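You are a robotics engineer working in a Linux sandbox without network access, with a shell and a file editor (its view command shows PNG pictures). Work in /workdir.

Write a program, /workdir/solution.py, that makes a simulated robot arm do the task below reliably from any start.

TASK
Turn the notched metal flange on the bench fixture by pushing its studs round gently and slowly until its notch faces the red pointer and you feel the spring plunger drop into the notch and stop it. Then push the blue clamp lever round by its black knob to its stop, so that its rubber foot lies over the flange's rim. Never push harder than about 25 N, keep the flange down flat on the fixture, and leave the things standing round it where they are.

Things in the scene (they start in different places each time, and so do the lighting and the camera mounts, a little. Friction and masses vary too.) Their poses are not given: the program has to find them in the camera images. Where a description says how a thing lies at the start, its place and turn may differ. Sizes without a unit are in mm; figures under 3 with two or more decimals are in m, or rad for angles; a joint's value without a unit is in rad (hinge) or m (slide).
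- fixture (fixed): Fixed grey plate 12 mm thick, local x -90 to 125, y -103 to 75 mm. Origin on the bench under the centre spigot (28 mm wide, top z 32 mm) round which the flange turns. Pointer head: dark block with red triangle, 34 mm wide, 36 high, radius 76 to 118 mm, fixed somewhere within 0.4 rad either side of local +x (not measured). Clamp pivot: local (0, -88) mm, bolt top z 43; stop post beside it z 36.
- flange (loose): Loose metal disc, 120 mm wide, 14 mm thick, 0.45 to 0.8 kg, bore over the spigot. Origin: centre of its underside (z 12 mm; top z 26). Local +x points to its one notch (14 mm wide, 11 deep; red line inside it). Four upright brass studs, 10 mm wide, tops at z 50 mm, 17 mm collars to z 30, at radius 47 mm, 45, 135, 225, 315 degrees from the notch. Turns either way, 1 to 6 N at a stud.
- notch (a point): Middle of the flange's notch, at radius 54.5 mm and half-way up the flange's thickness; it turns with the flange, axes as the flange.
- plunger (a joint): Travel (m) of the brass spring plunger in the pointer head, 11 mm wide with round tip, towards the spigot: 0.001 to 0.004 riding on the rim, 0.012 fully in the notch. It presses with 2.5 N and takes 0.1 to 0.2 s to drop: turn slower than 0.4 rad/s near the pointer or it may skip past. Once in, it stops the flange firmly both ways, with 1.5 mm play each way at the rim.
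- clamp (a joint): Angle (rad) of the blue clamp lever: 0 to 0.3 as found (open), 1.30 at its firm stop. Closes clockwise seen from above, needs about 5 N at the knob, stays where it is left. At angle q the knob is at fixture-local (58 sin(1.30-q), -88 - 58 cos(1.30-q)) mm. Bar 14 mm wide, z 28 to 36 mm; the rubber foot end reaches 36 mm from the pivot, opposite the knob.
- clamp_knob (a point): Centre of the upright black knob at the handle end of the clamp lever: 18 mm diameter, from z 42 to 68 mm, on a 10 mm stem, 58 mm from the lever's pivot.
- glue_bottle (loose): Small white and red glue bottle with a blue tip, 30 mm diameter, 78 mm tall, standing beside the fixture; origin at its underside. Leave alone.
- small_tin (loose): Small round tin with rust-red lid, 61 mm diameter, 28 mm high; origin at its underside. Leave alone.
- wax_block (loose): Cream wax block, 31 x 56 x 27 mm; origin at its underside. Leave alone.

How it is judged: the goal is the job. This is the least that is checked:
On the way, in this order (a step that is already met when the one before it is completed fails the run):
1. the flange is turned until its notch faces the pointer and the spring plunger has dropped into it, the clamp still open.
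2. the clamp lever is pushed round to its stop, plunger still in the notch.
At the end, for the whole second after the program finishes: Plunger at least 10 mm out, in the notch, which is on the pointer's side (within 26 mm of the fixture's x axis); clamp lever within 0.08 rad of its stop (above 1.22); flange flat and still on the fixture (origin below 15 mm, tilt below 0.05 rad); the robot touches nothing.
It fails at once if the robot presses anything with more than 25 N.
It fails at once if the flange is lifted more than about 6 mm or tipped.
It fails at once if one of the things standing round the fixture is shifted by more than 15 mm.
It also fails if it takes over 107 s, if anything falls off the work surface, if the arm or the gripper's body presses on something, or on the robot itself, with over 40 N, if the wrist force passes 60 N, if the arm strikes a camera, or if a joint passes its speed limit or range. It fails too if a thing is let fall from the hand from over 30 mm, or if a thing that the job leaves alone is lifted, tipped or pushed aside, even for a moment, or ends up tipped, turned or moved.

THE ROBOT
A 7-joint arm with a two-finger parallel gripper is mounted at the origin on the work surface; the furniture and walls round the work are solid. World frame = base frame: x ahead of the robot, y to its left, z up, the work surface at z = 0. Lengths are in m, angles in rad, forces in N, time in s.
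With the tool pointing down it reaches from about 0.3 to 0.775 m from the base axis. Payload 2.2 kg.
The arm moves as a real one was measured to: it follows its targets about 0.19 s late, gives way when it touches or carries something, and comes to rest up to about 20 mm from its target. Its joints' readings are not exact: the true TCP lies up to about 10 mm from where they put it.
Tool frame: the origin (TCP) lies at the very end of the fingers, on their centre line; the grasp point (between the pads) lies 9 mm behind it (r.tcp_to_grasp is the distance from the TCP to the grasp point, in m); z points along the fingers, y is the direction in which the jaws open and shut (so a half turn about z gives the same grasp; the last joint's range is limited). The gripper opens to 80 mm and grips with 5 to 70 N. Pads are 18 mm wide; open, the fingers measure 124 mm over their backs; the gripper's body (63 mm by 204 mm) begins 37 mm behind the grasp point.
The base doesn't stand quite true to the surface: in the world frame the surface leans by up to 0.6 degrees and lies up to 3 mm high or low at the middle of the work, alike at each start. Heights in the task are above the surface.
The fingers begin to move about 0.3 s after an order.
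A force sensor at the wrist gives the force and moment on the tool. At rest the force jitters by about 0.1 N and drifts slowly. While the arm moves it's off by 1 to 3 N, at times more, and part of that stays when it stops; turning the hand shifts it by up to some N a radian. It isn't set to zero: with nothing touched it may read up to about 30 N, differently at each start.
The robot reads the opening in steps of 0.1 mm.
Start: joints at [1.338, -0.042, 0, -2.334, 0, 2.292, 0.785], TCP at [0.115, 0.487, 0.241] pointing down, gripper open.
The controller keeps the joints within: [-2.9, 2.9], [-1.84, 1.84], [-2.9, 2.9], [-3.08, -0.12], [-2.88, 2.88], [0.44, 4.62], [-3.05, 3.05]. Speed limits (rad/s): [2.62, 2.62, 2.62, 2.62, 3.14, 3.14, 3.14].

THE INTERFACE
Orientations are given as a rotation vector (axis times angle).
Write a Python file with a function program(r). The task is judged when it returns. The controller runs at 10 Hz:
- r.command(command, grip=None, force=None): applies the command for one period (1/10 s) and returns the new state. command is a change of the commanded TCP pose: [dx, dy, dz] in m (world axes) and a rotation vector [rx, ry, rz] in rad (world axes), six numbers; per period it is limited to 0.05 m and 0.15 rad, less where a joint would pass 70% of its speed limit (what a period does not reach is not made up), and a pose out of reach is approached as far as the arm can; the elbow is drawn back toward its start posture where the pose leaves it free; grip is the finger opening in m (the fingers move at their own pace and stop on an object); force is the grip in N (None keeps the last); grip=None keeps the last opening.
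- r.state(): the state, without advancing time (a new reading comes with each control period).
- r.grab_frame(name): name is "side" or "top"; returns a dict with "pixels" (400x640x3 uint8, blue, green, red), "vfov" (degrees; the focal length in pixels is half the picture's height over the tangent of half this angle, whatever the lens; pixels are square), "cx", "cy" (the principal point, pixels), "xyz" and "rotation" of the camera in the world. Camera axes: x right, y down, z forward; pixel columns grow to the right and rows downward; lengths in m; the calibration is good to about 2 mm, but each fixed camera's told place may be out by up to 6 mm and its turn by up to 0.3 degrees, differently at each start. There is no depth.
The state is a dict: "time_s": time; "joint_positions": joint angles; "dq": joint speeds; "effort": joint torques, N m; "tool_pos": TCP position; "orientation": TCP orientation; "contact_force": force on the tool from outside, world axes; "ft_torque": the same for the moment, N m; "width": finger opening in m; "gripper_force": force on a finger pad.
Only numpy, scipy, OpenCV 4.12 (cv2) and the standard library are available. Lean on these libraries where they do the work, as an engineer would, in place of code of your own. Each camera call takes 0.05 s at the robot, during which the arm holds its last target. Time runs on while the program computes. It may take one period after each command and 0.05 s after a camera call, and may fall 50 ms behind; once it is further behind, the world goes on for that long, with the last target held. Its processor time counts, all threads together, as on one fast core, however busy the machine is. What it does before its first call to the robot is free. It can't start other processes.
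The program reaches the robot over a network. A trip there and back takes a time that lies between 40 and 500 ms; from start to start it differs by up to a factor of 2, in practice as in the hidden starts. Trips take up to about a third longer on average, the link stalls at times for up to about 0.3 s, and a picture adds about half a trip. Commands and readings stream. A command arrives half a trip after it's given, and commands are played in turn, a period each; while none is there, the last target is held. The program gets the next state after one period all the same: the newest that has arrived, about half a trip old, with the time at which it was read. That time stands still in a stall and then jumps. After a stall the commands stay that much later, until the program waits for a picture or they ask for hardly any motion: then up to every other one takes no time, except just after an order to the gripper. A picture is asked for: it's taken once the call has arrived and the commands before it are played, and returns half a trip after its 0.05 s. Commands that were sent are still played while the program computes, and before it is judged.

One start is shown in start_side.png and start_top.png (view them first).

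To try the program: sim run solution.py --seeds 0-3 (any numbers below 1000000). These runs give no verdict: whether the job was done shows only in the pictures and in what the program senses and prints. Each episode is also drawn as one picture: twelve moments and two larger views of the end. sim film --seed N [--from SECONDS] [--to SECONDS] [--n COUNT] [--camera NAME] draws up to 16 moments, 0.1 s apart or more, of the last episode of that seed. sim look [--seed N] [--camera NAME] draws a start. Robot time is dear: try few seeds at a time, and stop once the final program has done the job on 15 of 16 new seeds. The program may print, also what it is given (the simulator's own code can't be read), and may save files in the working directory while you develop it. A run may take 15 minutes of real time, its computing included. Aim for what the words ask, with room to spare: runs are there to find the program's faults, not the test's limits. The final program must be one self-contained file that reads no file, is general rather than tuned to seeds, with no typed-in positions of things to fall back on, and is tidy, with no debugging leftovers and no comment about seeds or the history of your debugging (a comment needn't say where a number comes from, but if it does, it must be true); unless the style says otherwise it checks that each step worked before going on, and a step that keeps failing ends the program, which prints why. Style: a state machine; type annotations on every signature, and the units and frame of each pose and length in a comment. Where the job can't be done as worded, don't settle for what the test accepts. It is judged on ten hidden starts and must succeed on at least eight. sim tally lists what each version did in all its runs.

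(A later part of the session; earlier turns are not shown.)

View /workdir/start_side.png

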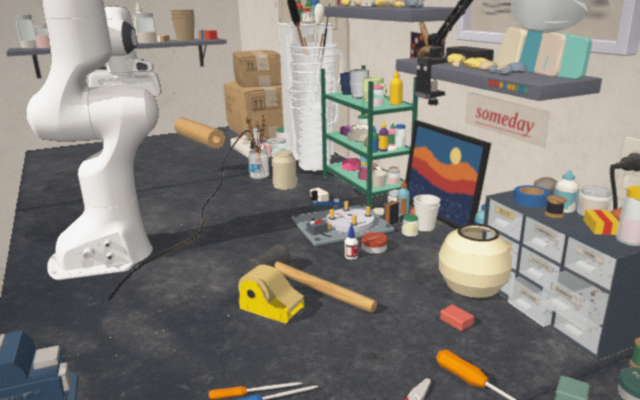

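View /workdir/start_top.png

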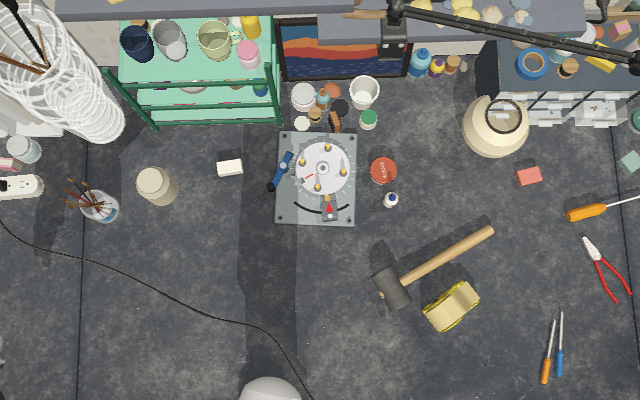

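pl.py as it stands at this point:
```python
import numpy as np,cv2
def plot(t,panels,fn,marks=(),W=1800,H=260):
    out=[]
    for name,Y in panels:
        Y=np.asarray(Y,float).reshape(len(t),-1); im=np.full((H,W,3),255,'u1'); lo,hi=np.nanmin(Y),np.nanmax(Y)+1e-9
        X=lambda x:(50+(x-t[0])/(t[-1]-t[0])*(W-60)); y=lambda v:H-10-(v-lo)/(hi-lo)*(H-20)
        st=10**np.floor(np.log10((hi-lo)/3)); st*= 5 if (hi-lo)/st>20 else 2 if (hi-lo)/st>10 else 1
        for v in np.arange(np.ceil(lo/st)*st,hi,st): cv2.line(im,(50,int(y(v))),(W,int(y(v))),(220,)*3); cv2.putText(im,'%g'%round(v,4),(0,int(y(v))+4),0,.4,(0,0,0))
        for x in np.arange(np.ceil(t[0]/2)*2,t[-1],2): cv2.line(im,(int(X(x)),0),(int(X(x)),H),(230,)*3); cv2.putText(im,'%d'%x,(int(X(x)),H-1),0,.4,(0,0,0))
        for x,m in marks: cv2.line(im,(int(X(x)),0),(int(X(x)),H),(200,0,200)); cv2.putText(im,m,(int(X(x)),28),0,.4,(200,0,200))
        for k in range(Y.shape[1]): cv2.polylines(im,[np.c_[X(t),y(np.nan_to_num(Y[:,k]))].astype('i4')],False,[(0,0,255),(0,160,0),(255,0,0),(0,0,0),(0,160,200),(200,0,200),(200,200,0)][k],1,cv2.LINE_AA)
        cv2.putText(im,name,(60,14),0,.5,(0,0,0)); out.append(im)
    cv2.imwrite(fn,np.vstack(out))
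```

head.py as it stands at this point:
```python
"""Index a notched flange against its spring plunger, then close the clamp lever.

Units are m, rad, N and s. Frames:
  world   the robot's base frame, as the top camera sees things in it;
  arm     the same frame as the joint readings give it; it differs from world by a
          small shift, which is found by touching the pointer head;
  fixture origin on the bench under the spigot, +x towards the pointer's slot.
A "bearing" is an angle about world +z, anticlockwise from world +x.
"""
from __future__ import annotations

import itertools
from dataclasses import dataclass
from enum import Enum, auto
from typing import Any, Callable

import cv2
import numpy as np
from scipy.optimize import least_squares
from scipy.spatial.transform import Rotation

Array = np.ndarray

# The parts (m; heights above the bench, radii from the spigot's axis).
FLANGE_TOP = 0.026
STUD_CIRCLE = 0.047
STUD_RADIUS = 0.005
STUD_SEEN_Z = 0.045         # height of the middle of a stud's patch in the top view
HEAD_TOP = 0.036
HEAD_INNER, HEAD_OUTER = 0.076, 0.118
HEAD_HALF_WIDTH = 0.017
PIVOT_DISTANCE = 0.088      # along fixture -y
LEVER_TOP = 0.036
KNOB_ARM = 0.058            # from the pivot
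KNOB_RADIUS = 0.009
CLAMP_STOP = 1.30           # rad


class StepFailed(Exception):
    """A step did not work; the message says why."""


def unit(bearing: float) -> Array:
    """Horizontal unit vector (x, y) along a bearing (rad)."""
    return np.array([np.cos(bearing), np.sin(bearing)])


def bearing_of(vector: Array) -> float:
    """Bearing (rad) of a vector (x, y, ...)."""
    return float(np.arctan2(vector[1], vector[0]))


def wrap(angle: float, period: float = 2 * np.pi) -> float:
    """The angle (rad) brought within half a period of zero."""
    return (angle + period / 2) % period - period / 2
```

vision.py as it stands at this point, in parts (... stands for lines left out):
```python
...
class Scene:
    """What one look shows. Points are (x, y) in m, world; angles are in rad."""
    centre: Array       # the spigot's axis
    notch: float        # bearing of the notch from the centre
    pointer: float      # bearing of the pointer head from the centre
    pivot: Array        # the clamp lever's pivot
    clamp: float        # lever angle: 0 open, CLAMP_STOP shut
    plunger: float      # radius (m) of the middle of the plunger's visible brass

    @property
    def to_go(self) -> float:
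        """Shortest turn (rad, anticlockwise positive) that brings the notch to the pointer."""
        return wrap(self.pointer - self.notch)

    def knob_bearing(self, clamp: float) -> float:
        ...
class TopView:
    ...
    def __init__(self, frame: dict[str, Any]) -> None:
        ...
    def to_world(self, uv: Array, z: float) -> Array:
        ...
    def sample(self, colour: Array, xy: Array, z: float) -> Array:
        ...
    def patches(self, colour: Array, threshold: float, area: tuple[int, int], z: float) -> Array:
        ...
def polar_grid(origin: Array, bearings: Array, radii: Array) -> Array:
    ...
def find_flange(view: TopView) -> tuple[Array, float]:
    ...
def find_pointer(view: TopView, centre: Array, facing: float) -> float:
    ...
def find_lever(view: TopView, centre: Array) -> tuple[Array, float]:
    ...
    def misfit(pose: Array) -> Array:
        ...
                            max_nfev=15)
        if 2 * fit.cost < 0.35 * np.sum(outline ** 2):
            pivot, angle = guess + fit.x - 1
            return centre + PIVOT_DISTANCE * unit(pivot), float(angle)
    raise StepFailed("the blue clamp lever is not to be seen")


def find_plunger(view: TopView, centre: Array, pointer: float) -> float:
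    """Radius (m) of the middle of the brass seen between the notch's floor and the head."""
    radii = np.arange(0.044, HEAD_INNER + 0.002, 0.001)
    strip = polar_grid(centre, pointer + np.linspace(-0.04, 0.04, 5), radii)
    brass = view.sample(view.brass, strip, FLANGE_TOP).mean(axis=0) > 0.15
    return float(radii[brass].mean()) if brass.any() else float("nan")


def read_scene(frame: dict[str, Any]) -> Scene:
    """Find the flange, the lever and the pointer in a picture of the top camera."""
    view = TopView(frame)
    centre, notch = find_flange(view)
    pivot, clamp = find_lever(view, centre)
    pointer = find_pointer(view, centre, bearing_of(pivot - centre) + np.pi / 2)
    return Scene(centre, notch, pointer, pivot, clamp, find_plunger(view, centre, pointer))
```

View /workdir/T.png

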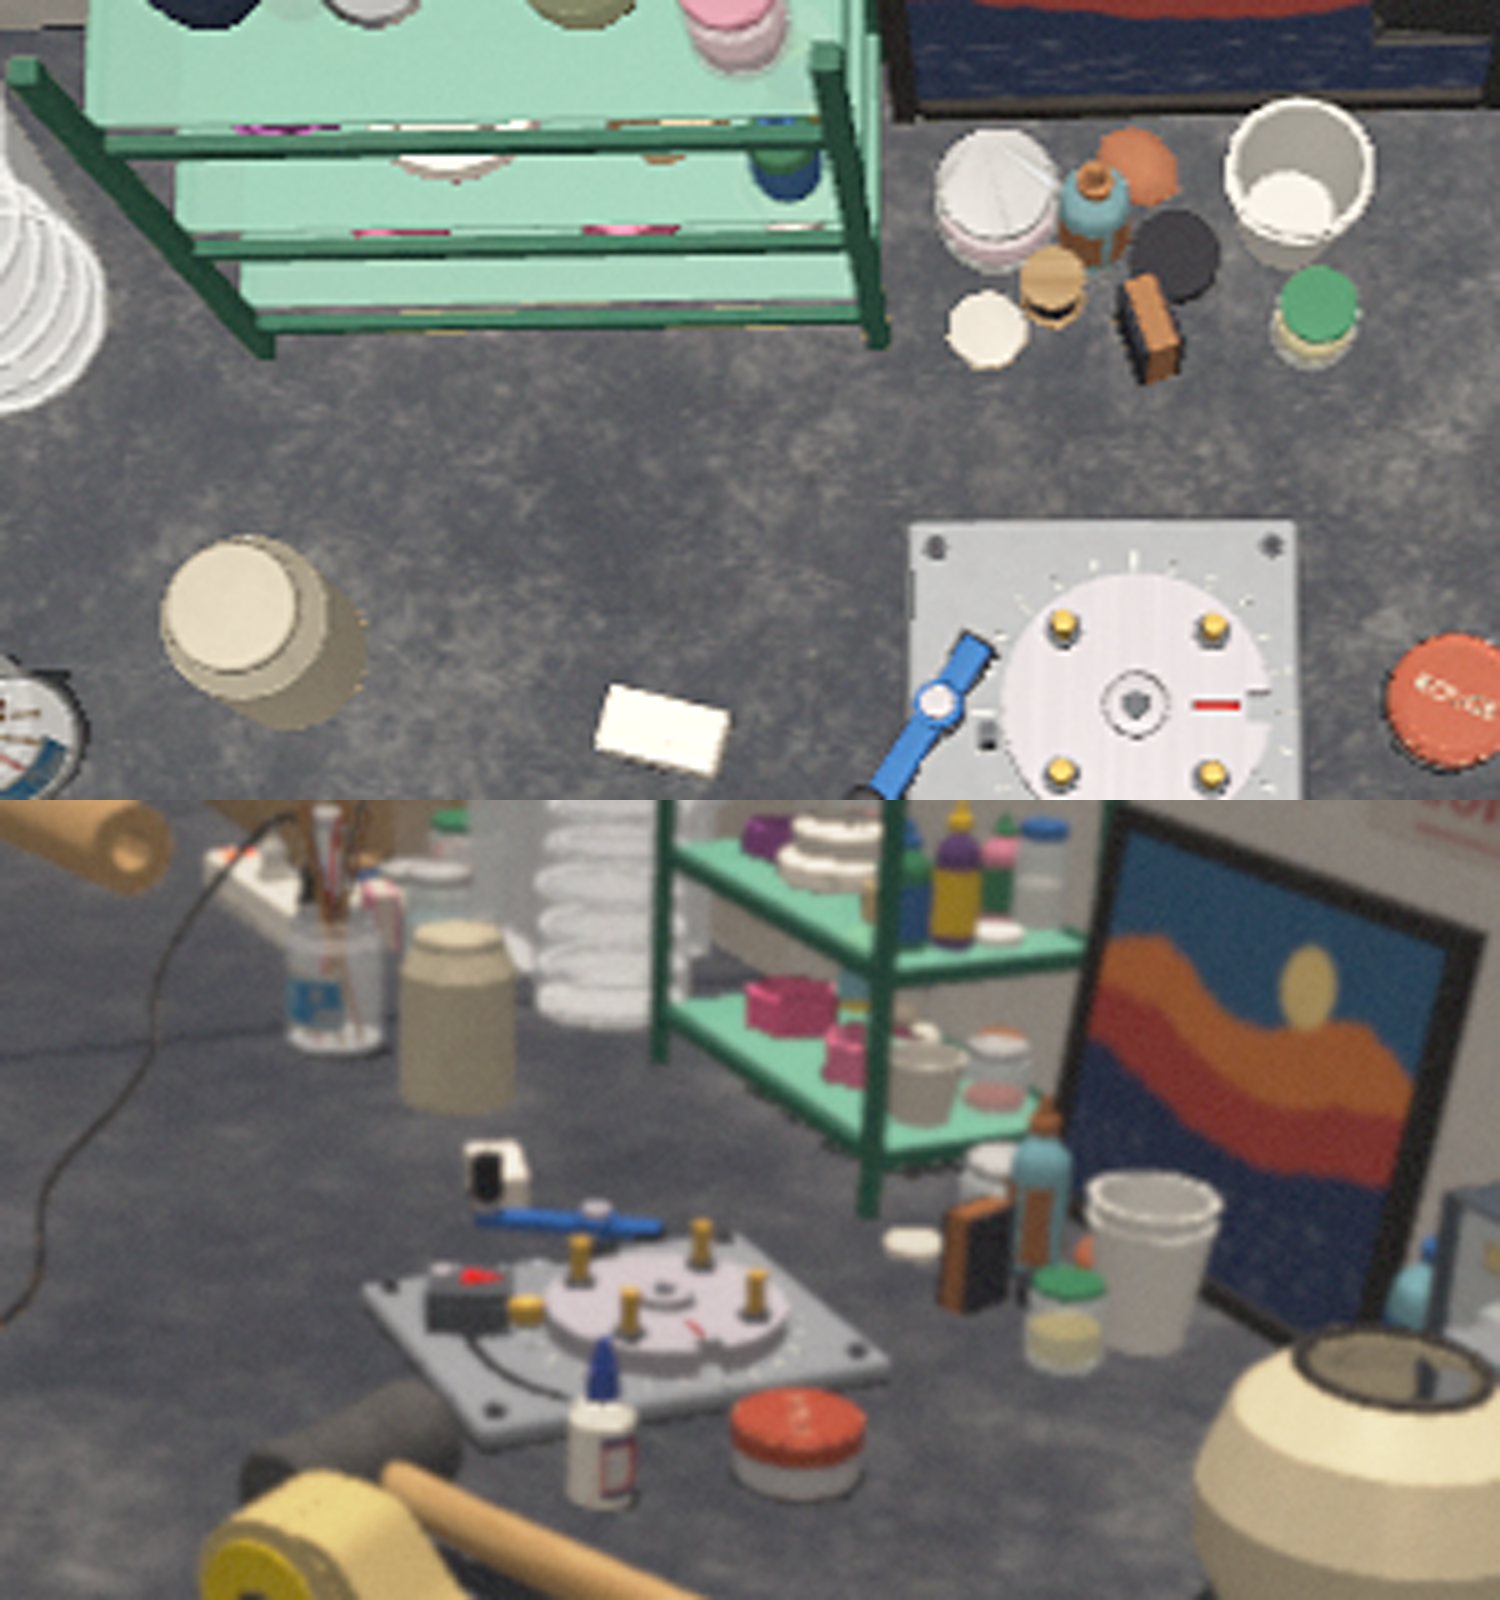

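```bash
cd /workdir; cat > motion.py <<'E'
# ------------------------------------------------------------------ motion

PERIOD = 0.1                # s
LAG = 0.35                  # s, from a command to the reading that shows it
FINGER_GAP = 0.005          # m; the gap makes a groove that centres a stud or the knob
FINGER_SIDE = 0.009         # m, from the TCP to the fingers' sides (tool x)
FINGER_BACK = 0.012         # m, from the TCP to a finger's back (tool y) near its tip
CROSS_GAIN_P = 0.4
CROSS_GAIN_I = 1.5          # 1/s
TILT_GAIN_I = 0.6           # 1/s
MAX_CORRECTION = 0.025      # m
MAX_LEAD = 0.045            # m the target may run ahead of the TCP along a path
MAX_FORCE = 14.0            # N; any motion stops at this
TOUCH_FORCE = 3.0           # N

# A path gives the TCP position (m, arm frame) and the bearing of the line through both
# fingers (rad) at a distance (m) along it. The hand always points down.
Path = Callable[[float], tuple[Array, float]]
# A stop rule gets the distance reached (m) and the force (N) resisting the motion.
StopRule = Callable[[float, float], bool]


def hand_down(bearing: float) -> Rotation:
    """Orientation (arm frame) pointing down, with the fingers lined up along a bearing (rad)."""
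    return Rotation.from_euler("xz", [np.pi, bearing - np.pi / 2])


class Arm:
    """Moves of the soft, sticky arm. Positions are TCP (x, y, z) in m, arm frame."""

    def __init__(self, robot: Any) -> None:
        self.robot = robot
        self.state = robot.state()
        self.target = self.position
        self.target_rotation = Rotation.from_rotvec(self.state["orientation"])
        self.bearing = bearing_of(self.target_rotation.apply([1, 0, 0])) + np.pi / 2
        self.tilt = np.zeros(3)                 # rad, arm frame: correction for the wrist's droop
        self.forces = [self.state["contact_force"]]     # N, arm frame: all the raw readings

    @property
    def position(self) -> Array:
        return np.array(self.state["tool_pos"])

    def force(self, count: int) -> Array:
        """Median (N, arm frame, not zeroed) of the last `count` force readings."""
        return np.median(self.forces[-count:], axis=0)

    def send(self, target: Array, bearing: float) -> None:
        """Command a position (m, arm frame) and hand bearing (rad) for one period."""
        rotation = Rotation.from_rotvec(self.tilt) * hand_down(bearing)
        change = np.r_[target - self.target, (rotation * self.target_rotation.inv()).as_rotvec()]
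        self.state = self.robot.command(change, grip=FINGER_GAP, force=20.0)
        self.target, self.target_rotation, self.bearing = target, rotation, bearing
        self.forces.append(self.state["contact_force"])

    def wait(self, seconds: float) -> None:
        for _ in range(round(seconds / PERIOD)):
            self.send(self.target, self.bearing)

    def fly(self, goal: Array, bearing: float, speed: float = 0.2) -> None:
        """Go straight through free air to a goal (m, arm frame) and bearing (rad) at speed (m/s)."""
        start, first, zero = self.target, self.bearing, self.force(1)
        seconds = max(np.linalg.norm(goal - start) / speed, abs(bearing - first) / 0.8, 0.5)
        for u in np.linspace(0, 1, int(seconds / PERIOD) + 2)[1:]:
            share = u * u * (3 - 2 * u)
            self.send(start + share * (goal - start), first + share * (bearing - first))
            if np.linalg.norm(self.force(2) - zero) > MAX_FORCE:
                self.send(self.position, self.bearing)
                raise StepFailed("the hand met something in what should be free air")

    def rise(self, z: float) -> None:
        """Go straight up to height z (m, arm frame), if below it."""
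        here = self.position
        if here[2] < z:
            self.fly(np.r_[self.target[:2], z], self.bearing, speed=0.08)

    def follow(self, path: Path, length: float, speed: Callable[[float], float],
               stop: StopRule) -> tuple[float, bool]:
        """Feel along a path for `length` (m) at speed(distance) (m/s), or until `stop` fires.

        Feedback holds the TCP on the path. Along it the target just runs ahead, so that the
        force on an obstacle rises slowly. Returns the distance reached and whether it was stopped.
        """
        def tangent_at(distance: float) -> Array:
            chord = path(distance + 1e-4)[0] - path(distance)[0]
            return chord / np.linalg.norm(chord)

        zero, reached, tangent = self.force(4), 0.0, tangent_at(0.0)
        ordered = float((self.target - path(0.0)[0]) @ tangent)
        correction = self.target - path(0.0)[0] - ordered * tangent     # m, across the path
        while True:
            reached += float((self.position - path(reached)[0]) @ tangent)
            (point, bearing), tangent = path(reached), tangent_at(reached)
            force = self.force(1) - zero
            if (stop(reached, float(-force @ tangent)) or ordered - reached > MAX_LEAD
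                    or np.linalg.norm(self.force(2) - zero) > MAX_FORCE):
                return reached, True
            if reached > length - speed(reached) * LAG:
                return reached, False
            error = point - self.position
            error -= (error @ tangent) * tangent
            ahead = path(reached + speed(reached) * LAG)[1]
            correction = Rotation.from_euler("z", ahead - self.bearing).apply(correction)
            correction += CROSS_GAIN_I * PERIOD * error - (correction @ tangent) * tangent
            correction = np.clip(correction, -MAX_CORRECTION, MAX_CORRECTION)
            lean = np.cross(Rotation.from_rotvec(self.state["orientation"]).apply([0, 0, 1]), [0, 0, -1])
            self.tilt = np.clip(self.tilt + TILT_GAIN_I * PERIOD * lean, -0.04, 0.04)
            ordered += speed(reached) * PERIOD
            self.send(point + (ordered - reached) * tangent + correction + CROSS_GAIN_P * error, ahead)

    def slide(self, start: Array, end: Array, speed: float) -> bool:
        """Feel along a line (m, arm frame) at speed (m/s); True if stopped by a touch.

        It ends with the target at the TCP along the line, so that the fingers don't press.
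        """
        length, bearing = float(np.linalg.norm(end - start)), self.bearing
        direction = (end - start) / length
        while True:
            zero = self.force(4)
            _, touched = self.follow(lambda s: (start + s * direction, bearing), length,
                                     lambda s: speed, lambda s, push: push > TOUCH_FORCE)
            if not touched:
                break
            self.wait(0.4)
            if np.linalg.norm(self.force(2) - zero) > TOUCH_FORCE * 0.7:
                break                           # the force stays: a touch, not a jolt of the sensor
            if (self.target - self.position) @ direction > MAX_LEAD / 2:
                break
        lead = (self.target - self.position) @ direction - (0 if touched else speed * LAG)
        self.send(self.target - lead * direction, bearing)
        return touched


E
cat > task.py <<'E'
# ------------------------------------------------------------------ the job

TRAVEL_Z = 0.100            # m above the bench: the fingers clear the knob and the glue bottle
HOP_Z = 0.066               # m above the bench: the fingers clear the studs
STUD_PUSH_Z = 0.040         # m above the bench: over the collars, the hand's body over the bottle
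KNOB_PUSH_Z = 0.056         # m above the bench
HEAD_PROBE_Z = 0.027        # m above the bench
SHIFT_BOUND = 0.018         # m, how far the arm frame may be from world along one axis
RUN_UP = 0.011              # m of air between the fingers and a pin before a push
SECTOR = 1.75               # rad either side of world -x in which studs are pushed
NOTCH_TOLERANCE = 0.06      # rad
PLUNGER_IN = 0.0655         # m; Scene.plunger is below this once the plunger has dropped
CLAMP_TOLERANCE = 0.05      # rad
MAX_TRIES = 3


class State(Enum):
    SURVEY = auto()
    TOUCH_OFF = auto()
    TURN_FLANGE = auto()
    CHECK_NOTCH = auto()
    CLOSE_CLAMP = auto()
    CHECK_CLAMP = auto()
    DONE = auto()


@dataclass
class Pin:
    """An upright pin (stud or knob) that travels round a vertical axis."""
    axis: Array         # (x, y) in m, world
    circle: float       # m, radius of its travel
    radius: float       # m, its own radius
    push_z: float       # m above the bench, height of the TCP while pushing
    hop_z: float        # m above the bench, height from which the TCP comes down beside it
    speed: float        # m/s


class Job:
    """The state machine: each state's method does its step and returns the next state."""

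    def __init__(self, robot: Any) -> None:
        self.robot = robot
        self.arm = Arm(robot)
        self.scene: Scene
        self.shift = np.zeros(3)    # m: arm frame position minus world position above the bench
        self.felt_stop = False

    def at(self, xy: Array, z: float) -> Array:
        """Arm frame position (m) of a world point (x, y) at height z above the bench."""
        return np.r_[xy, z] + self.shift

    def look(self) -> None:
        """Read the scene from a new picture."""
        self.scene = read_scene(self.robot.grab_frame("top"))

    def stand_clear(self) -> None:
        """Take the arm up, then back and to the left, out of the top camera's view of the fixture."""
        self.arm.rise(TRAVEL_Z + self.shift[2])
        aside = 0.37 * unit(bearing_of(self.scene.centre) + 0.65)
        self.arm.fly(np.r_[aside, 0.18], np.pi)
        self.arm.wait(0.2)

    def survey(self) -> State:
        self.look()
        return State.TOUCH_OFF

    def touch_head(self, start: Array, direction: Array) -> float:
        """Come down beside the pointer head and feel for it; start (m) and direction are world
        (x, y). Returns how far from the start the TCP was at the touch (m, along direction)."""
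        arm, over = self.arm, HEAD_TOP + 0.012
        arm.fly(self.at(start, over), arm.bearing, speed=0.06)
        arm.wait(0.3)
        if arm.slide(self.at(start, over), self.at(start, HEAD_PROBE_Z), 0.015):
            raise StepFailed("the fingers came down on something beside the pointer head")
        end = start + (2 * SHIFT_BOUND + 0.004) * direction
        if not arm.slide(self.at(start, HEAD_PROBE_Z), self.at(end, HEAD_PROBE_Z), 0.011):
            raise StepFailed("the pointer head's side was not felt")
        touch = arm.position
        arm.fly(np.r_[touch[:2] - 0.010 * direction, arm.target[2]], arm.bearing)
        arm.rise(over + 0.008 + self.shift[2])
        return float((touch - self.at(start, 0))[:2] @ direction)

    def touch_off(self) -> State:
        """Find the shift between world and arm frame on the pointer head's top, side and back."""
        arm, scene = self.arm, self.scene
        outward, bearing = unit(scene.pointer), scene.pointer % (2 * np.pi)
        top = scene.centre + (HEAD_INNER + 0.014) * outward
        arm.rise(TRAVEL_Z)
        arm.fly(self.at(top, TRAVEL_Z + 0.03), bearing)
        arm.fly(self.at(top, HEAD_TOP + 0.028), bearing, speed=0.08)
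        arm.wait(0.5)
        if not arm.slide(self.at(top, HEAD_TOP + 0.028), self.at(top, HEAD_TOP - SHIFT_BOUND), 0.011):
            raise StepFailed("the pointer head's top was not felt")
        if abs(arm.position[2] - HEAD_TOP) > SHIFT_BOUND:
            raise StepFailed("the fingers met something above the pointer head")
        self.shift[2] = arm.position[2] - HEAD_TOP
        arm.rise(HEAD_TOP + 0.020 + self.shift[2])

        # The side nearer the fixture's x axis is the one further from the knob and the bottle.
        slot_angle = wrap(scene.pointer - bearing_of(scene.pivot - scene.centre) - np.pi / 2)
        side = unit(scene.pointer - np.copysign(np.pi / 2, slot_angle))
        middle = scene.centre + (HEAD_INNER + HEAD_OUTER) / 2 * outward
        for face, normal, finger in ((middle + HEAD_HALF_WIDTH * side, side, FINGER_SIDE),
                                     (scene.centre + HEAD_OUTER * outward, outward, FINGER_BACK)):
            travel = self.touch_head(face + (finger + SHIFT_BOUND) * normal, -normal)
            self.shift[:2] += (SHIFT_BOUND - travel) * normal
        print(f"arm frame shift {np.round(self.shift * 1000, 1)} mm")
        return State.TURN_FLANGE

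    def push_round(self, pin: Pin, bearing: float, turn: float, to_stop: bool) -> tuple[float, bool]:
        """Push a pin from its bearing (rad) through `turn` (rad, anticlockwise positive) with the
        fingers' sides; with `to_stop`, slow down and feel for a firm stop about there.

        Returns the turn made (rad) and whether the pin was stopped.
        """
        arm, sign = self.arm, float(np.sign(turn))
        expected = abs(turn) * pin.circle           # m of the pin's travel
        recent: list[float] = []                    # N, the push while the pin runs freely

        def pose(travel: float) -> tuple[Array, float]:
            angle = bearing + sign * travel / pin.circle
            behind = -sign * (pin.radius + FINGER_SIDE) * unit(angle + np.pi / 2)
            return self.at(pin.axis + pin.circle * unit(angle) + behind, pin.push_z), angle

        stretch = np.hypot(pin.circle, pin.radius + FINGER_SIDE) / pin.circle   # TCP per pin travel

        def travel_at(distance: float) -> float:
            return distance / stretch - RUN_UP

        def speed(distance: float) -> float:
            return 0.007 if to_stop and travel_at(distance) > expected - 0.014 else pin.speed

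        def stop(distance: float, push: float) -> bool:
            if to_stop and travel_at(distance) > expected - 0.006:
                running = np.median(recent[-15:]) if expected > 0.015 else 6.0
                return push > max(running + 4.5, 8.0)
            recent.append(push)
            return False

        start, angle = pose(-RUN_UP)
        above = np.r_[start[:2], pin.hop_z + self.shift[2]]
        arm.rise(above[2])
        if arm.position[2] > above[2] + 0.03:
            arm.fly(above + [0, 0, 0.04], angle)
        arm.fly(above, angle, speed=0.08)
        arm.wait(0.4)
        if arm.slide(above, start, 0.015):
            raise StepFailed("the fingers came down on something behind the pin")
        arm.wait(0.3)
        length = (RUN_UP + expected + (0.010 if to_stop else 0.0)) * stretch
        distance, stopped = arm.follow(lambda s: pose(travel_at(s)), length, speed, stop)
        made = travel_at(distance)
        arm.fly(pose(made - 0.010)[0], arm.bearing)
        arm.wait(0.3)
        arm.rise(above[2] + 0.005)
        return sign * made / pin.circle, stopped

    def turn_flange(self) -> State:
        """Push studs round, on the robot's side of the flange, until the plunger stops it."""
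        scene = self.scene
        stud = Pin(scene.centre, STUD_CIRCLE, STUD_RADIUS, STUD_PUSH_Z, HOP_Z, 0.012)
        notch, to_go, sign = scene.notch, scene.to_go, float(np.sign(scene.to_go))
        last = stopped = False
        while not (last or stopped):
            # The studs' places (rad) from the sector's middle, counted the way the flange turns.
            places = [sign * wrap(notch + np.pi / 4 + k * np.pi / 2 - np.pi) for k in range(4)]
            place = min((p for p in places if p > RUN_UP / STUD_CIRCLE - SECTOR),
                        key=lambda p: abs(p + abs(to_go) / 2))
            last = place + abs(to_go) < SECTOR
            turn = to_go if last else sign * min(SECTOR - place, abs(to_go) - 0.6)
            made, stopped = self.push_round(stud, np.pi + sign * place, turn, last)
            notch, to_go = notch + made, to_go - made
        self.felt_stop = stopped
        print(f"flange {'stopped' if stopped else 'did not stop'}, {to_go:.3f} rad from the pointer by feel")
        return State.CHECK_NOTCH

    def check_notch(self) -> State:
        self.stand_clear()
        self.look()
        print(f"notch seen {self.scene.to_go:.3f} rad from the pointer, plunger at {self.scene.plunger:.4f} m")
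        if self.felt_stop and abs(self.scene.to_go) < NOTCH_TOLERANCE and self.scene.plunger < PLUNGER_IN:
            return State.CLOSE_CLAMP
        return State.TURN_FLANGE

    def close_clamp(self) -> State:
        """Push the knob clockwise until the lever meets its stop."""
        scene = self.scene
        knob = Pin(scene.pivot, KNOB_ARM, KNOB_RADIUS, KNOB_PUSH_Z, TRAVEL_Z - 0.015, 0.014)
        bearing = scene.knob_bearing(scene.clamp) % (2 * np.pi)
        made, self.felt_stop = self.push_round(knob, bearing, scene.clamp - CLAMP_STOP, True)
        print(f"lever {'stopped' if self.felt_stop else 'did not stop'} at {scene.clamp - made:.3f} rad by feel")
        return State.CHECK_CLAMP

    def check_clamp(self) -> State:
        self.stand_clear()
        self.look()
        print(f"lever seen at {self.scene.clamp:.3f} rad, notch {self.scene.to_go:.3f}, plunger {self.scene.plunger:.4f}")
        if self.felt_stop and self.scene.clamp > CLAMP_STOP - CLAMP_TOLERANCE:
            return State.DONE
        return State.CLOSE_CLAMP

    def run(self) -> None:
        steps = {State.SURVEY: self.survey, State.TOUCH_OFF: self.touch_off,
                 State.TURN_FLANGE: self.turn_flange, State.CHECK_NOTCH: self.check_notch,
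                 State.CLOSE_CLAMP: self.close_clamp, State.CHECK_CLAMP: self.check_clamp}
        state = State.SURVEY
        while state is not State.DONE:
            try:
                state = steps[state]()
            except StepFailed as failure:
                print(f"{state.name} failed: {failure}")
                return


def program(r: Any) -> None:
    Job(r).run()
E
cat > dev_.py <<'E'

import pickle, os, sys
_program = program
class Spy:
    def __init__(s, r): s.r=r; s.L=[]; s.F=[]; s.cp=r.state()['tool_pos'].copy(); s.job=None
    def state(s): return s.r.state()
    def grab_frame(s,n):
        f=s.r.grab_frame(n); s.F.append(f); return f
    def command(s,c,**k):
        st=s.r.command(c,**k); s.cp=s.cp+c[:3]
        f=sys._getframe(2); ph=f.f_code.co_name
        s.L.append(dict(st,cp=s.cp,ph=ph,err=f.f_locals.get('error',np.zeros(3)).copy() if ph=='follow' else np.zeros(3),shift=s.job.shift.copy())); return st
def program(r):
    s=Spy(r); j=s.job=Job(s)
    try: j.run()
    finally:
        c=read_scene(s.F[0]); n='data/r_%d_%d.pkl'%(c.centre[0]*1e3,-c.centre[1]*1e3)
        E=np.array([l['err'] for l in s.L])
        print('[dev]',n,'turn %.2f'%c.to_go,'centre',c.centre.round(3))
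        pickle.dump((s.L,s.F),open(n,'wb'))
E
cat > mk.sh <<'E'
cat head.py vision.py motion.py task.py > solution.py; cat solution.py dev_.py > dev.py
E
cat > a4.py <<'E'
import pickle,numpy as np,sys,cv2
from pl import plot
from scipy.spatial.transform import Rotation as R
L,F=pickle.load(open(sys.argv[1],'rb'))
if len(sys.argv)>2: L=[l for l in L if float(sys.argv[2])<l['time_s']<float(sys.argv[3])]
g=lambda k:np.array([l[k] for l in L]); t=g('time_s'); ph=g('ph')
m=[(t[i],ph[i][:3]) for i in range(1,len(t)) if ph[i]!=ph[i-1] and 'follow' in (ph[i],ph[i-1])]
P=g('tool_pos'); V=np.linalg.norm(P[2:]-P[:-2],axis=1)/(t[2:]-t[:-2]+1e-6); 
plot(t,[('z',((P-L[-1]['shift'])[:,2]*1e3).clip(0,80)),('speed',np.r_[0,V,0].clip(0,.03)*1e3),('cross err',g('err')*1e3),('cmd-pos',((g('cp')-P)*1e3).clip(-30,30)),('F',g('contact_force')-g('contact_force')[0]),('tilt',R.from_rotvec(g('orientation')).apply([0,0,1])[:,:2])],'P.png',m)
E
sh mk.sh; sim run dev.py --seeds 0
```

```text
seed 0: ran (67.03 s, 0.23 s of it while the program computed)
  peaks (forces smoothed over 0.04 s; joint_speed as a share of its limit): {'wrist_N': 12.09, 'joint_speed': 0.48}
  printed:
    arm frame shift [-3.  -0.1 10.8] mm
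    flange stopped, -0.156 rad from the pointer by feel
    notch seen -0.040 rad from the pointer, plunger at 0.0625 m
    lever stopped at 1.426 rad by feel
    lever seen at 1.297 rad, notch -0.040, plunger 0.0620
    [dev] data/r_530_162.pkl turn 1.68 centre [ 0.531 -0.162]
seed 0 drawn, picture: /workdir/pics/film_14_0.png
1 run
```

```bash
cd /workdir; python3 a4.py data/r_530_162.pkl
```

View /workdir/P.png

View /workdir/pics/film_14_0.png

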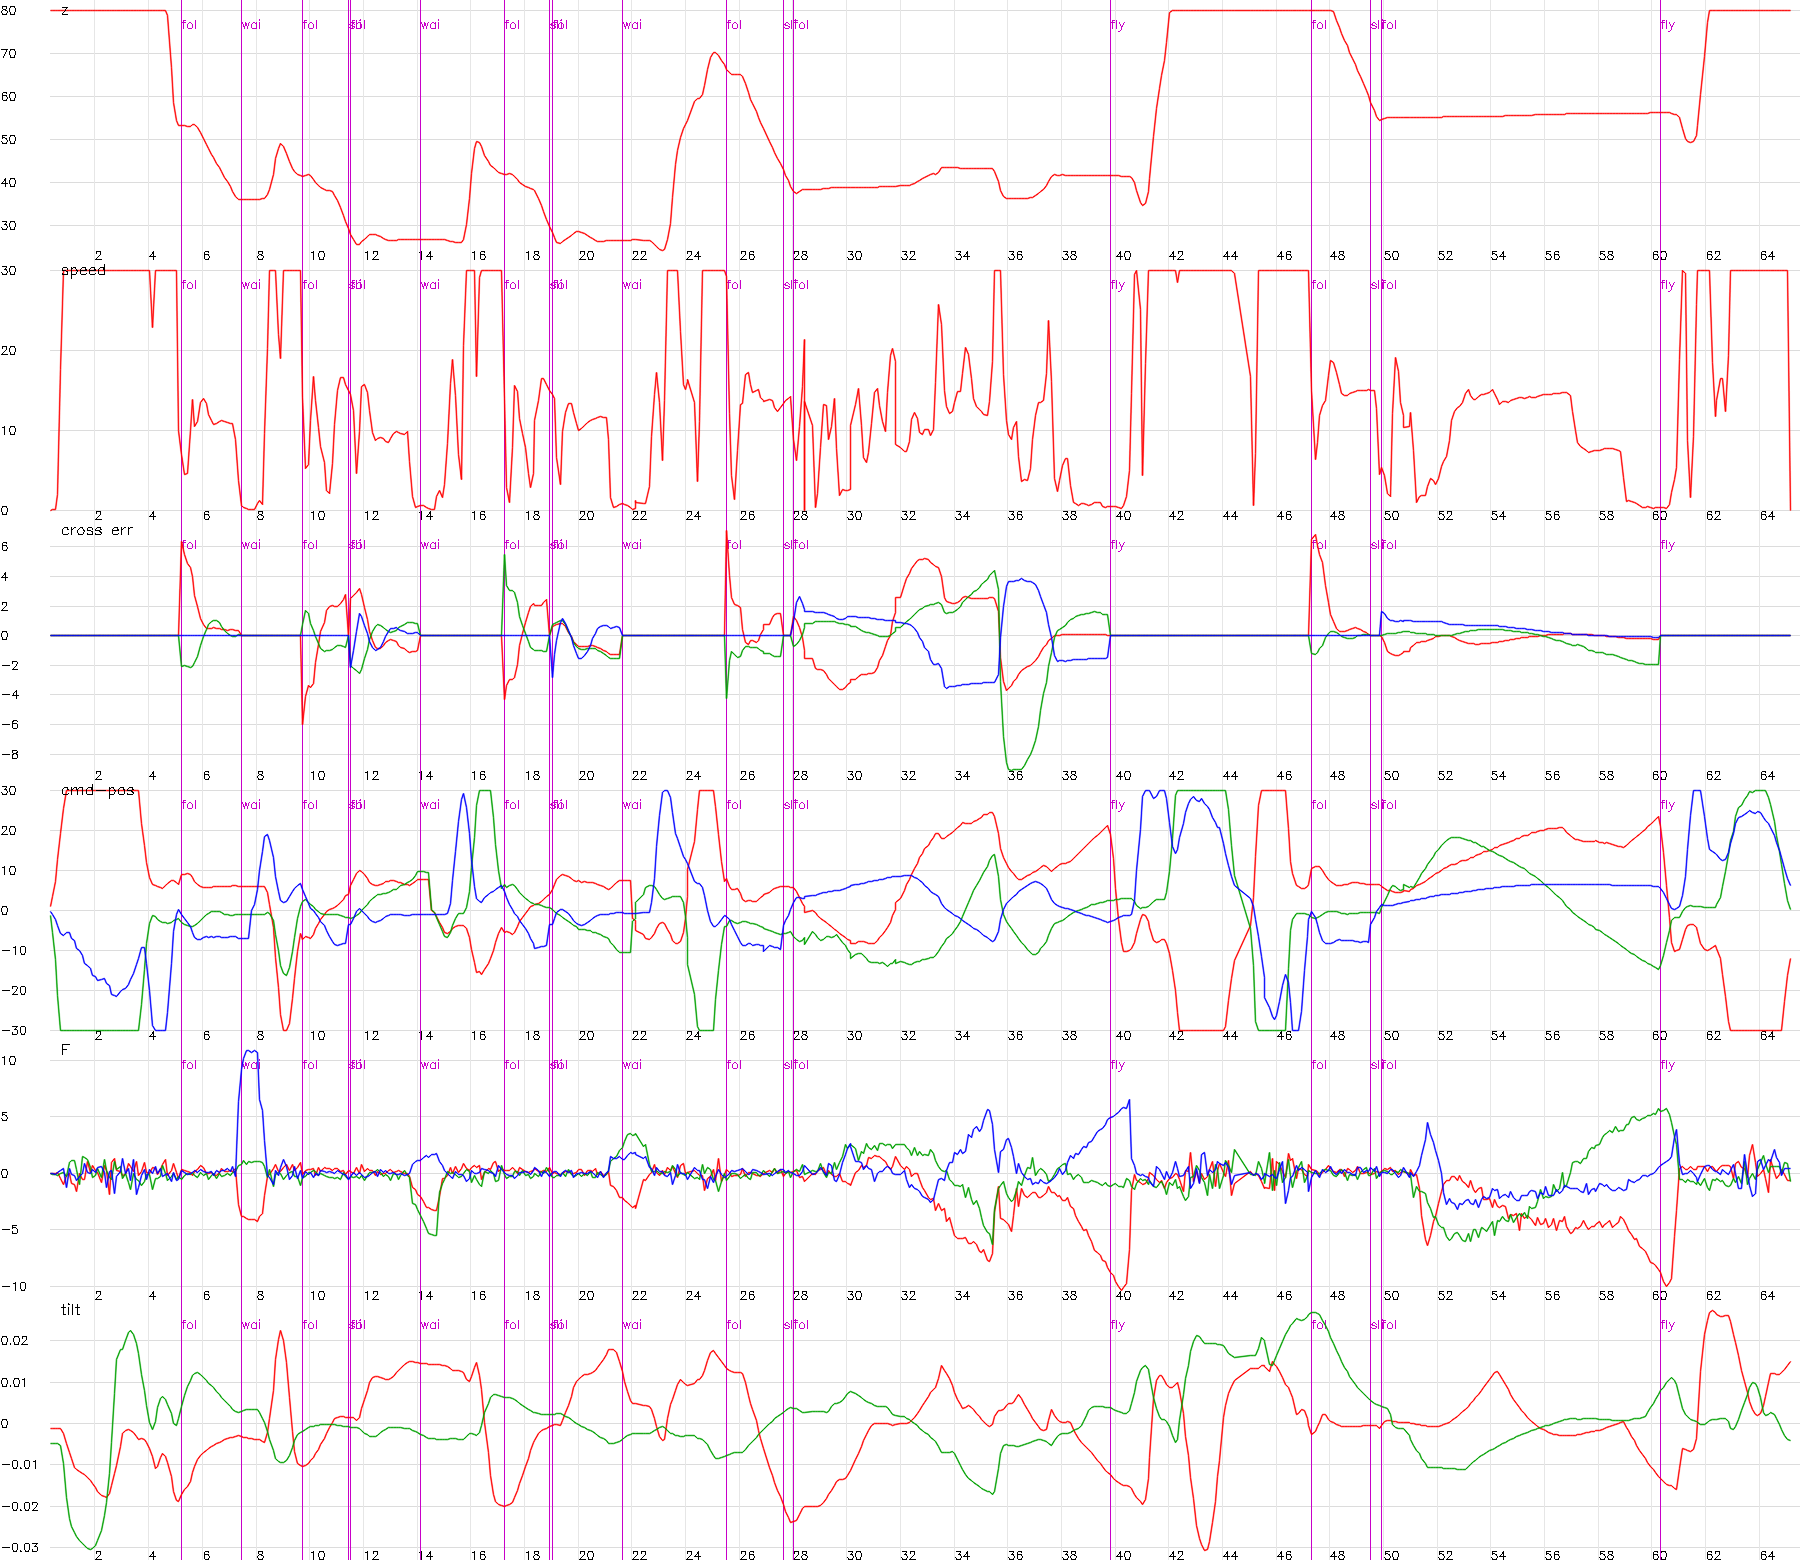

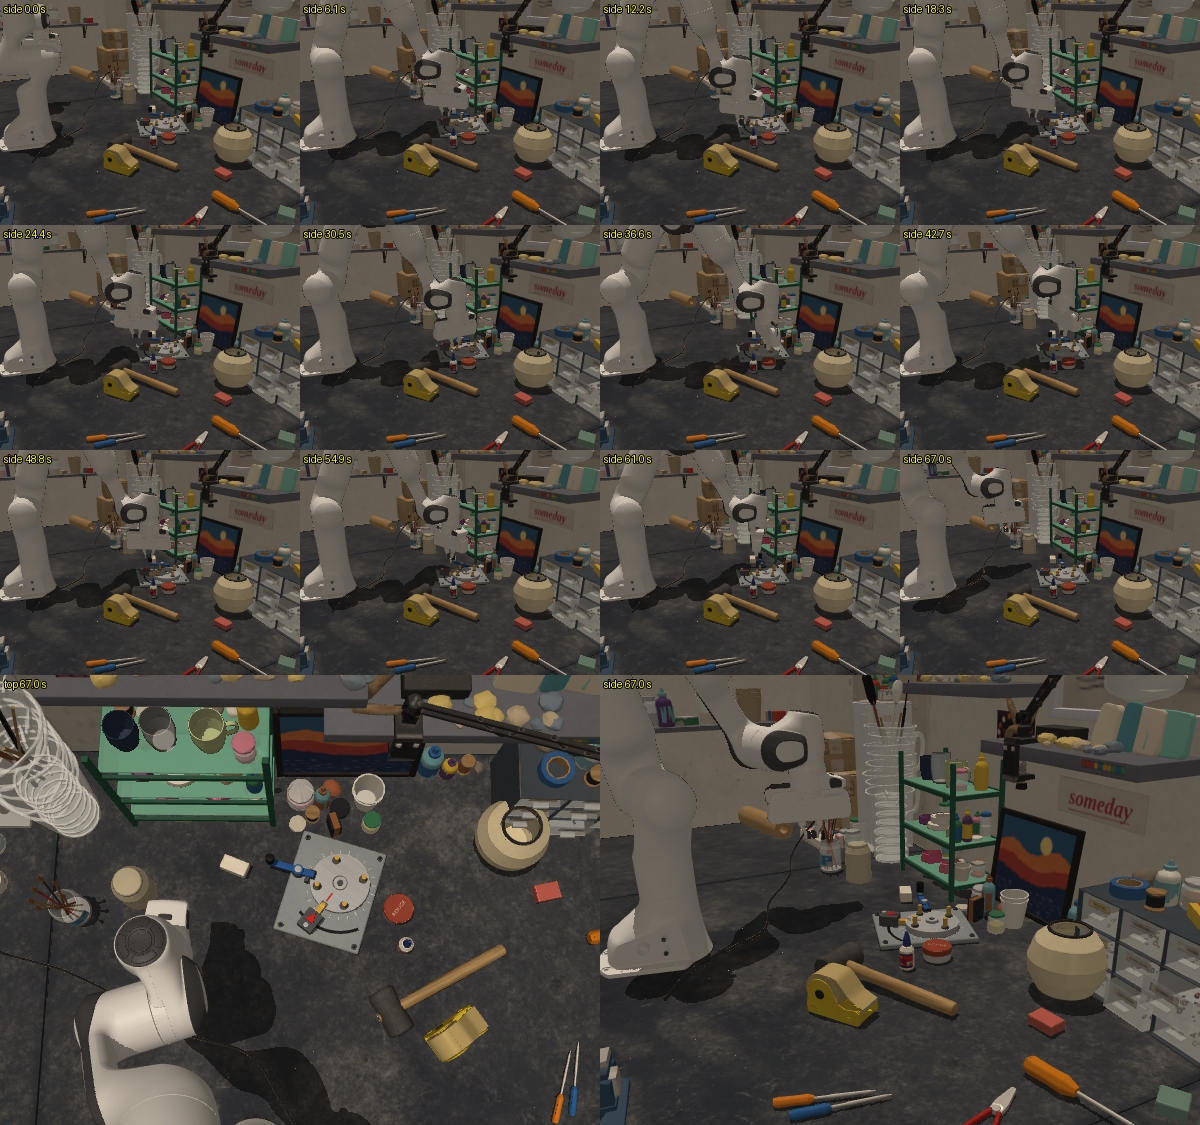

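```bash
cd /workdir; cat > e2_.py <<'E'

def program(r):
    j=Job(r); j.look(); arm,sc=j.arm,j.scene
    out=unit(sc.pointer); side=unit(sc.pointer+np.pi/2); b=sc.pointer%(2*np.pi)
    def top(xy,z,bb,name):
        arm.rise(.08); arm.fly(np.r_[xy,.09],bb); arm.fly(np.r_[xy,z+.028],bb,.08); arm.wait(.4)
        arm.slide(np.r_[xy,z+.028],np.r_[xy,z-.02],.011); p=arm.position; print(name,'z',round(p[2]*1e3,1)); return p[2]
    def lat(start,d,bb,z,name):
        zz=z+j.shift[2]
        arm.rise(.075); arm.fly(np.r_[start,.08],bb,.1); arm.wait(.3)
        arm.slide(np.r_[start,.08],np.r_[start,zz],.025); arm.wait(.3)
        arm.slide(np.r_[start,zz],np.r_[start+.04*d,zz],.011); p=arm.position
        print(name,'rad %.1f lat %.1f z %.1f'%((p[:2]-sc.centre)@out*1e3,(p[:2]-sc.centre)@side*1e3,(p[2]-j.shift[2])*1e3))
        arm.fly(np.r_[p[:2]-.012*d,zz+.008],bb)
    j.shift[2]=top(sc.centre,.032,b,'spigot')-.032
    top(sc.centre+.08*out,.036,b,'head'); top(sc.centre+.108*out,.04,b,'bolt')
    m=sc.centre+.097*out
    lat(m+.04*side,-side,b,.027,'side+'); lat(m-.04*side,side,b,.027,'side-')
    lat(sc.centre+.145*out,-out,b,.027,'back fingerback')
    lat(sc.centre+.145*out,-out,b,.031,'back fingerback hi')
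    lat(sc.centre+.142*out,-out,b-np.pi/2,.029,'back fingerside')
    arm.rise(.1)
E
cat head.py vision.py motion.py task.py e2_.py > e2.py; sim run e2.py --seeds 5
```

```text
seed 5: ran (59.25 s, 0.05 s of it while the program computed)
  peaks (forces smoothed over 0.04 s; joint_speed as a share of its limit): {'wrist_N': 10.4, 'joint_speed': 0.37}
  printed:
    spigot z 39.5
    head z 42.4
    bolt z 47.1
    side+ rad 95.5 lat 29.2 z 25.1
    side- rad 95.2 lat -24.6 z 26.3
    back fingerback rad 128.1 lat 0.6 z 27.7
    back fingerback hi rad 127.9 lat 1.1 z 31.0
    back fingerside rad 120.5 lat 0.4 z 28.0
seed 5 drawn, picture: /workdir/pics/film_15_5.png
1 run
```

```bash
cd /workdir; python3 - <<'E'
import re
def sub(fn,pairs):
    s=open(fn).read()
    for a,b in pairs:
        assert s.count(a)==1,(fn,a); s=s.replace(a,b)
    open(fn,'w').write(s)
sub('head.py',[("FLANGE_TOP = 0.026\n","SPIGOT_TOP = 0.032\nFLANGE_TOP = 0.026\n"),("touching the pointer head;","touching the spigot and the pointer head;")])
s=open('vision.py').read()
a=s.index('def find_plunger'); b=s.index('def read_scene')
s=s[:a]+'''def brass_in_notch(view: TopView, centre: Array, pointer: float) -> float:
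    """How brass-coloured it is just inside the rim at the pointer's bearing (rad): about 0 on
    bare metal, 0.3 or more on the plunger. The centre is in m, world."""
    strip = polar_grid(centre, pointer + np.linspace(-0.04, 0.04, 5), np.linspace(0.054, 0.058, 5))
    return float(view.sample(view.brass, strip, FLANGE_TOP).mean())


'''+s[b:].replace('find_plunger','brass_in_notch')
s=s.replace("plunger: float      # radius (m) of the middle of the plunger's visible brass","brass: float        # see brass_in_notch")
open('vision.py','w').write(s)
sub('motion.py',[("FINGER_SIDE = 0.009 ","FINGER_SIDE = 0.010 "),("FINGER_BACK = 0.012 ","FINGER_BACK = 0.0175"),
("TILT_GAIN_I","CROSS_GIVE = 0.001          # m/N; the path gives way to side forces, so that none builds up\nTILT_GAIN_I") if 0 else ("TILT_GAIN_I = 0.6 ","CROSS_GIVE = 0.001          # m/N; the path gives way to side forces, so that none builds up\nTILT_GAIN_I = 0.6 "),
("error = point - self.position\n","error = point - self.position + CROSS_GIVE * (self.force(3) - zero)\n"),
])
s=open('task.py').read()
a=s.index('    def touch_head'); b=s.index('    def push_round')
s=s[:a]+'''    def touch_spigot(self) -> None:
        """Correct the height shift by feeling for the spigot's top."""
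        arm, centre = self.arm, self.scene.centre
        high, near, low = (self.at(centre, SPIGOT_TOP + dz) for dz in (0.045, SHIFT_BOUND, -SHIFT_BOUND))
        arm.fly(self.at(centre, TRAVEL_Z + 0.03), self.scene.pointer % (2 * np.pi))
        arm.fly(high, arm.bearing, speed=0.08)
        arm.wait(0.4)
        if arm.slide(high, near, 0.018):
            raise StepFailed("the fingers met something above the spigot")
        if not arm.slide(near, low, 0.010):
            raise StepFailed("the spigot's top was not felt")
        self.shift[2] = arm.position[2] - SPIGOT_TOP
        arm.rise(HOP_Z + self.shift[2])

    def touch_head(self, contact: Array, normal: Array) -> None:
        """Correct the shift along a face's normal (x, y) by feeling for that face of the pointer
        head. `contact` is where the camera puts the TCP at the touch (x, y in m, world)."""
        arm = self.arm
        start, end = contact + SHIFT_BOUND * normal, contact - (SHIFT_BOUND + 0.004) * normal
        arm.fly(self.at(start, HOP_Z), arm.bearing, speed=0.1)
        arm.wait(0.3)
        if arm.slide(self.at(start, HOP_Z), self.at(start, HEAD_PROBE_Z), 0.018):
            self.shift[:2] += 0.008 * normal        # the next try comes down further out
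            raise StepFailed("the fingers came down on the pointer head")
        if not arm.slide(self.at(start, HEAD_PROBE_Z), self.at(end, HEAD_PROBE_Z), 0.011):
            self.shift[:2] -= 0.008 * normal        # the next try reaches further in
            raise StepFailed("the pointer head was not felt")
        self.shift[:2] += (arm.position - self.at(contact, 0))[:2] @ normal * normal
        arm.back_off(np.r_[normal, 0])
        arm.rise(HOP_Z + self.shift[2])

    def touch_off(self) -> State:
        """Find the shift from world to arm frame on the spigot and the pointer head."""
        scene = self.scene
        self.touch_spigot()
        # Of the head's two sides, the one nearer the fixture's x axis has more room round it.
        slot_angle = wrap(scene.pointer - bearing_of(scene.pivot - scene.centre) - np.pi / 2)
        outward, side = unit(scene.pointer), unit(scene.pointer - np.copysign(np.pi / 2, slot_angle))
        middle = scene.centre + (HEAD_INNER + HEAD_OUTER) / 2 * outward
        self.touch_head(middle + (HEAD_HALF_WIDTH + FINGER_SIDE) * side, side)
        self.touch_head(scene.centre + (HEAD_OUTER + FINGER_BACK) * outward, outward)
        print(f"arm frame shifted by {np.round(self.shift * 1000, 1)} mm")
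        return State.TURN_FLANGE

'''+s[b:]
a=s.index('    def check_notch'); 
s=s[:a]+'''    def notch_engaged(self) -> bool:
        """Whether the last look showed the notch at the pointer and the plunger in it."""
        return abs(self.scene.to_go) < NOTCH_TOLERANCE and self.scene.brass > PLUNGER_BRASS

    def check_notch(self) -> State:
        """Go on only if the stop was felt and the plunger is seen in the notch."""
        self.stand_clear()
        self.look()
        print(f"notch seen {self.scene.to_go:.3f} rad from the pointer, "
              f"plunger {'in' if self.notch_engaged() else 'not in'}")
        return State.CLOSE_CLAMP if self.felt_stop and self.notch_engaged() else State.TURN_FLANGE

    def close_clamp(self) -> State:
        """Push the knob clockwise until the lever meets its stop."""
        scene = self.scene
        knob = Pin(scene.pivot, KNOB_ARM, KNOB_RADIUS, KNOB_PUSH_Z, KNOB_HOP_Z, 0.014)
        bearing = scene.knob_bearing(scene.clamp) % (2 * np.pi)
        made, self.felt_stop = self.push_round(knob, bearing, min(scene.clamp - CLAMP_STOP, -0.01), True)
        print(f"lever {'stopped' if self.felt_stop else 'did not stop'} at {scene.clamp - made:.3f} rad by feel")
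        return State.CHECK_CLAMP

    def check_clamp(self) -> State:
        """Finish only if the stop was felt and the lever is seen at it, the plunger still in."""
        self.stand_clear()
        self.look()
        print(f"lever seen at {self.scene.clamp:.3f} rad")
        if not self.notch_engaged():
            raise StepFailed("the plunger is no longer seen in the notch")
        shut = self.felt_stop and self.scene.clamp > CLAMP_STOP - CLAMP_TOLERANCE
        return State.DONE if shut else State.CLOSE_CLAMP

    def run(self) -> None:
        """Run the states until the job is done or one of them has used up its tries."""
        # Each state's step, and the state to go to if that step fails.
        steps = {State.SURVEY: (self.survey, State.SURVEY),
                 State.TOUCH_OFF: (self.touch_off, State.TOUCH_OFF),
                 State.TURN_FLANGE: (self.turn_flange, State.CHECK_NOTCH),
                 State.CHECK_NOTCH: (self.check_notch, State.CHECK_NOTCH),
                 State.CLOSE_CLAMP: (self.close_clamp, State.CHECK_CLAMP),
                 State.CHECK_CLAMP: (self.check_clamp, State.CHECK_CLAMP)}
        tries: Counter[State] = Counter()
        state, why = State.SURVEY, ""
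        while state is not State.DONE:
            tries[state] += 1
            if tries[state] > MAX_TRIES:
                print(f"giving up: {state.name} did not work in {MAX_TRIES} tries: {why}")
                return
            step, fallback = steps[state]
            try:
                state, why = step(), "its result was not confirmed by both feel and sight"
            except StepFailed as failure:
                print(f"{state.name} failed: {failure}")
                state, why, self.felt_stop = fallback, str(failure), False
                self.arm.escape(TRAVEL_Z + self.shift[2])
        print("done: plunger in the notch, clamp at its stop")


def program(r: Any) -> None:
    Job(r).run()
'''
open('task.py','w').write(s)
sub('task.py',[("PLUNGER_IN = 0.0655         # m; Scene.plunger is below this once the plunger has dropped","PLUNGER_BRASS = 0.2         # Scene.brass is above this once the plunger has dropped"),
("NOTCH_TOLERANCE = 0.06","NOTCH_TOLERANCE = 0.08"),
("STUD_PUSH_Z = ","KNOB_HOP_Z = 0.085          # m above the bench: the fingers clear the knob\nSTUD_PUSH_Z = "),
("the fingers clear the knob and the glue bottle","the fingers clear the glue bottle"),
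("max(running + 4.5, 8.0)","running + STOP_FORCE"),
("MAX_TRIES = 3","STOP_FORCE = 4.5            # N over the running push that counts as a firm stop\nMAX_TRIES = 3"),
("""        arm.fly(pose(made - 0.010)[0], arm.bearing)
        arm.wait(0.3)
        arm.rise(above[2] + 0.005)
""","""        arm.back_off(np.r_[-sign * unit(pose(made)[1] + np.pi / 2), 0])
        arm.rise(above[2])
"""),
("arm.slide(above, start, 0.015)","arm.slide(above, start, 0.016)"),
])
sub('head.py',[("from dataclasses","from collections import Counter\nfrom dataclasses")])
sub('motion.py',[('''        here = self.position
        if here[2] < z:
            self.fly(np.r_[self.target[:2], z], self.bearing, speed=0.08)
''','''        if self.target[2] < z:
            self.fly(np.r_[self.target[:2], z], self.bearing, speed=0.08)

    def back_off(self, away: Array) -> None:
        """Leave a contact along a horizontal unit vector (arm frame): first take the load off,
        so that the fingers can't drag anything upwards, then draw back, rising against the sag."""
        self.send(np.r_[self.position[:2], self.target[2]] + 0.006 * away, self.bearing)
        self.wait(0.3)
        self.fly(self.target + 0.010 * away + [0, 0, 0.012], self.bearing)

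    def escape(self, z: float) -> None:
        """After a failure: stop pressing, then creep up to height z (m, arm frame)."""
        self.send(self.position, self.bearing)
        self.wait(0.4)
        while self.target[2] < z:
            self.send(self.target + [0, 0, 0.004], self.bearing)
''')])
sub('dev_.py',[("print('[dev]',n,","print('[dev] brass',[round(read_scene(f).brass,2) for f in s.F],n,")])
E
sh mk.sh; sim run dev.py --seeds 0,1,9 || sim run dev.py --seeds 0-2
```

```text
seed 0: ran (68.42 s, 0.16 s of it while the program computed)
  peaks (forces smoothed over 0.04 s; joint_speed as a share of its limit): {'wrist_N': 11.3, 'joint_speed': 0.5}
  printed:
    arm frame shifted by [ 1.6 -2.9  7.8] mm
    flange stopped, -0.094 rad from the pointer by feel
    notch seen -0.040 rad from the pointer, plunger in
    lever stopped at 1.339 rad by feel
    lever seen at 1.300 rad
    done: plunger in the notch, clamp at its stop
    [dev] brass [0.02, 0.36, 0.36] data/r_530_162.pkl turn 1.68 centre [ 0.531 -0.162]
seed 1: ran (80.55 s, 0.4 s of it while the program computed)
  peaks (forces smoothed over 0.04 s; joint_speed as a share of its limit): {'wrist_N': 10.72, 'joint_speed': 0.37}
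  printed:
    arm frame shifted by [10.2 -9.6  6.9] mm
    flange stopped, 0.087 rad from the pointer by feel
    notch seen 0.023 rad from the pointer, plunger in
    lever stopped at 1.375 rad by feel
    lever seen at 1.304 rad
    done: plunger in the notch, clamp at its stop
    [dev] brass [0.04, 0.36, 0.36] data/r_493_43.pkl turn -2.51 centre [ 0.494 -0.044]
seed 9: ran (63.7 s, 0.23 s of it while the program computed)
  peaks (forces smoothed over 0.04 s; joint_speed as a share of its limit): {'wrist_N': 10.32, 'joint_speed': 0.38}
  printed:
    arm frame shifted by [-1.5 -5.4  7.6] mm
    flange stopped, -0.105 rad from the pointer by feel
    notch seen -0.026 rad from the pointer, plunger in
    lever stopped at 1.342 rad by feel
    lever seen at 1.310 rad
    done: plunger in the notch, clamp at its stop
    [dev] brass [0.02, 0.37, 0.37] data/r_546_156.pkl turn 1.01 centre [ 0.546 -0.157]
seed 0 drawn, picture: /workdir/pics/film_18_0.png
seed 1 drawn, picture: /workdir/pics/film_18_1.png
seed 9 drawn, picture: /workdir/pics/film_18_9.png
3 run
```

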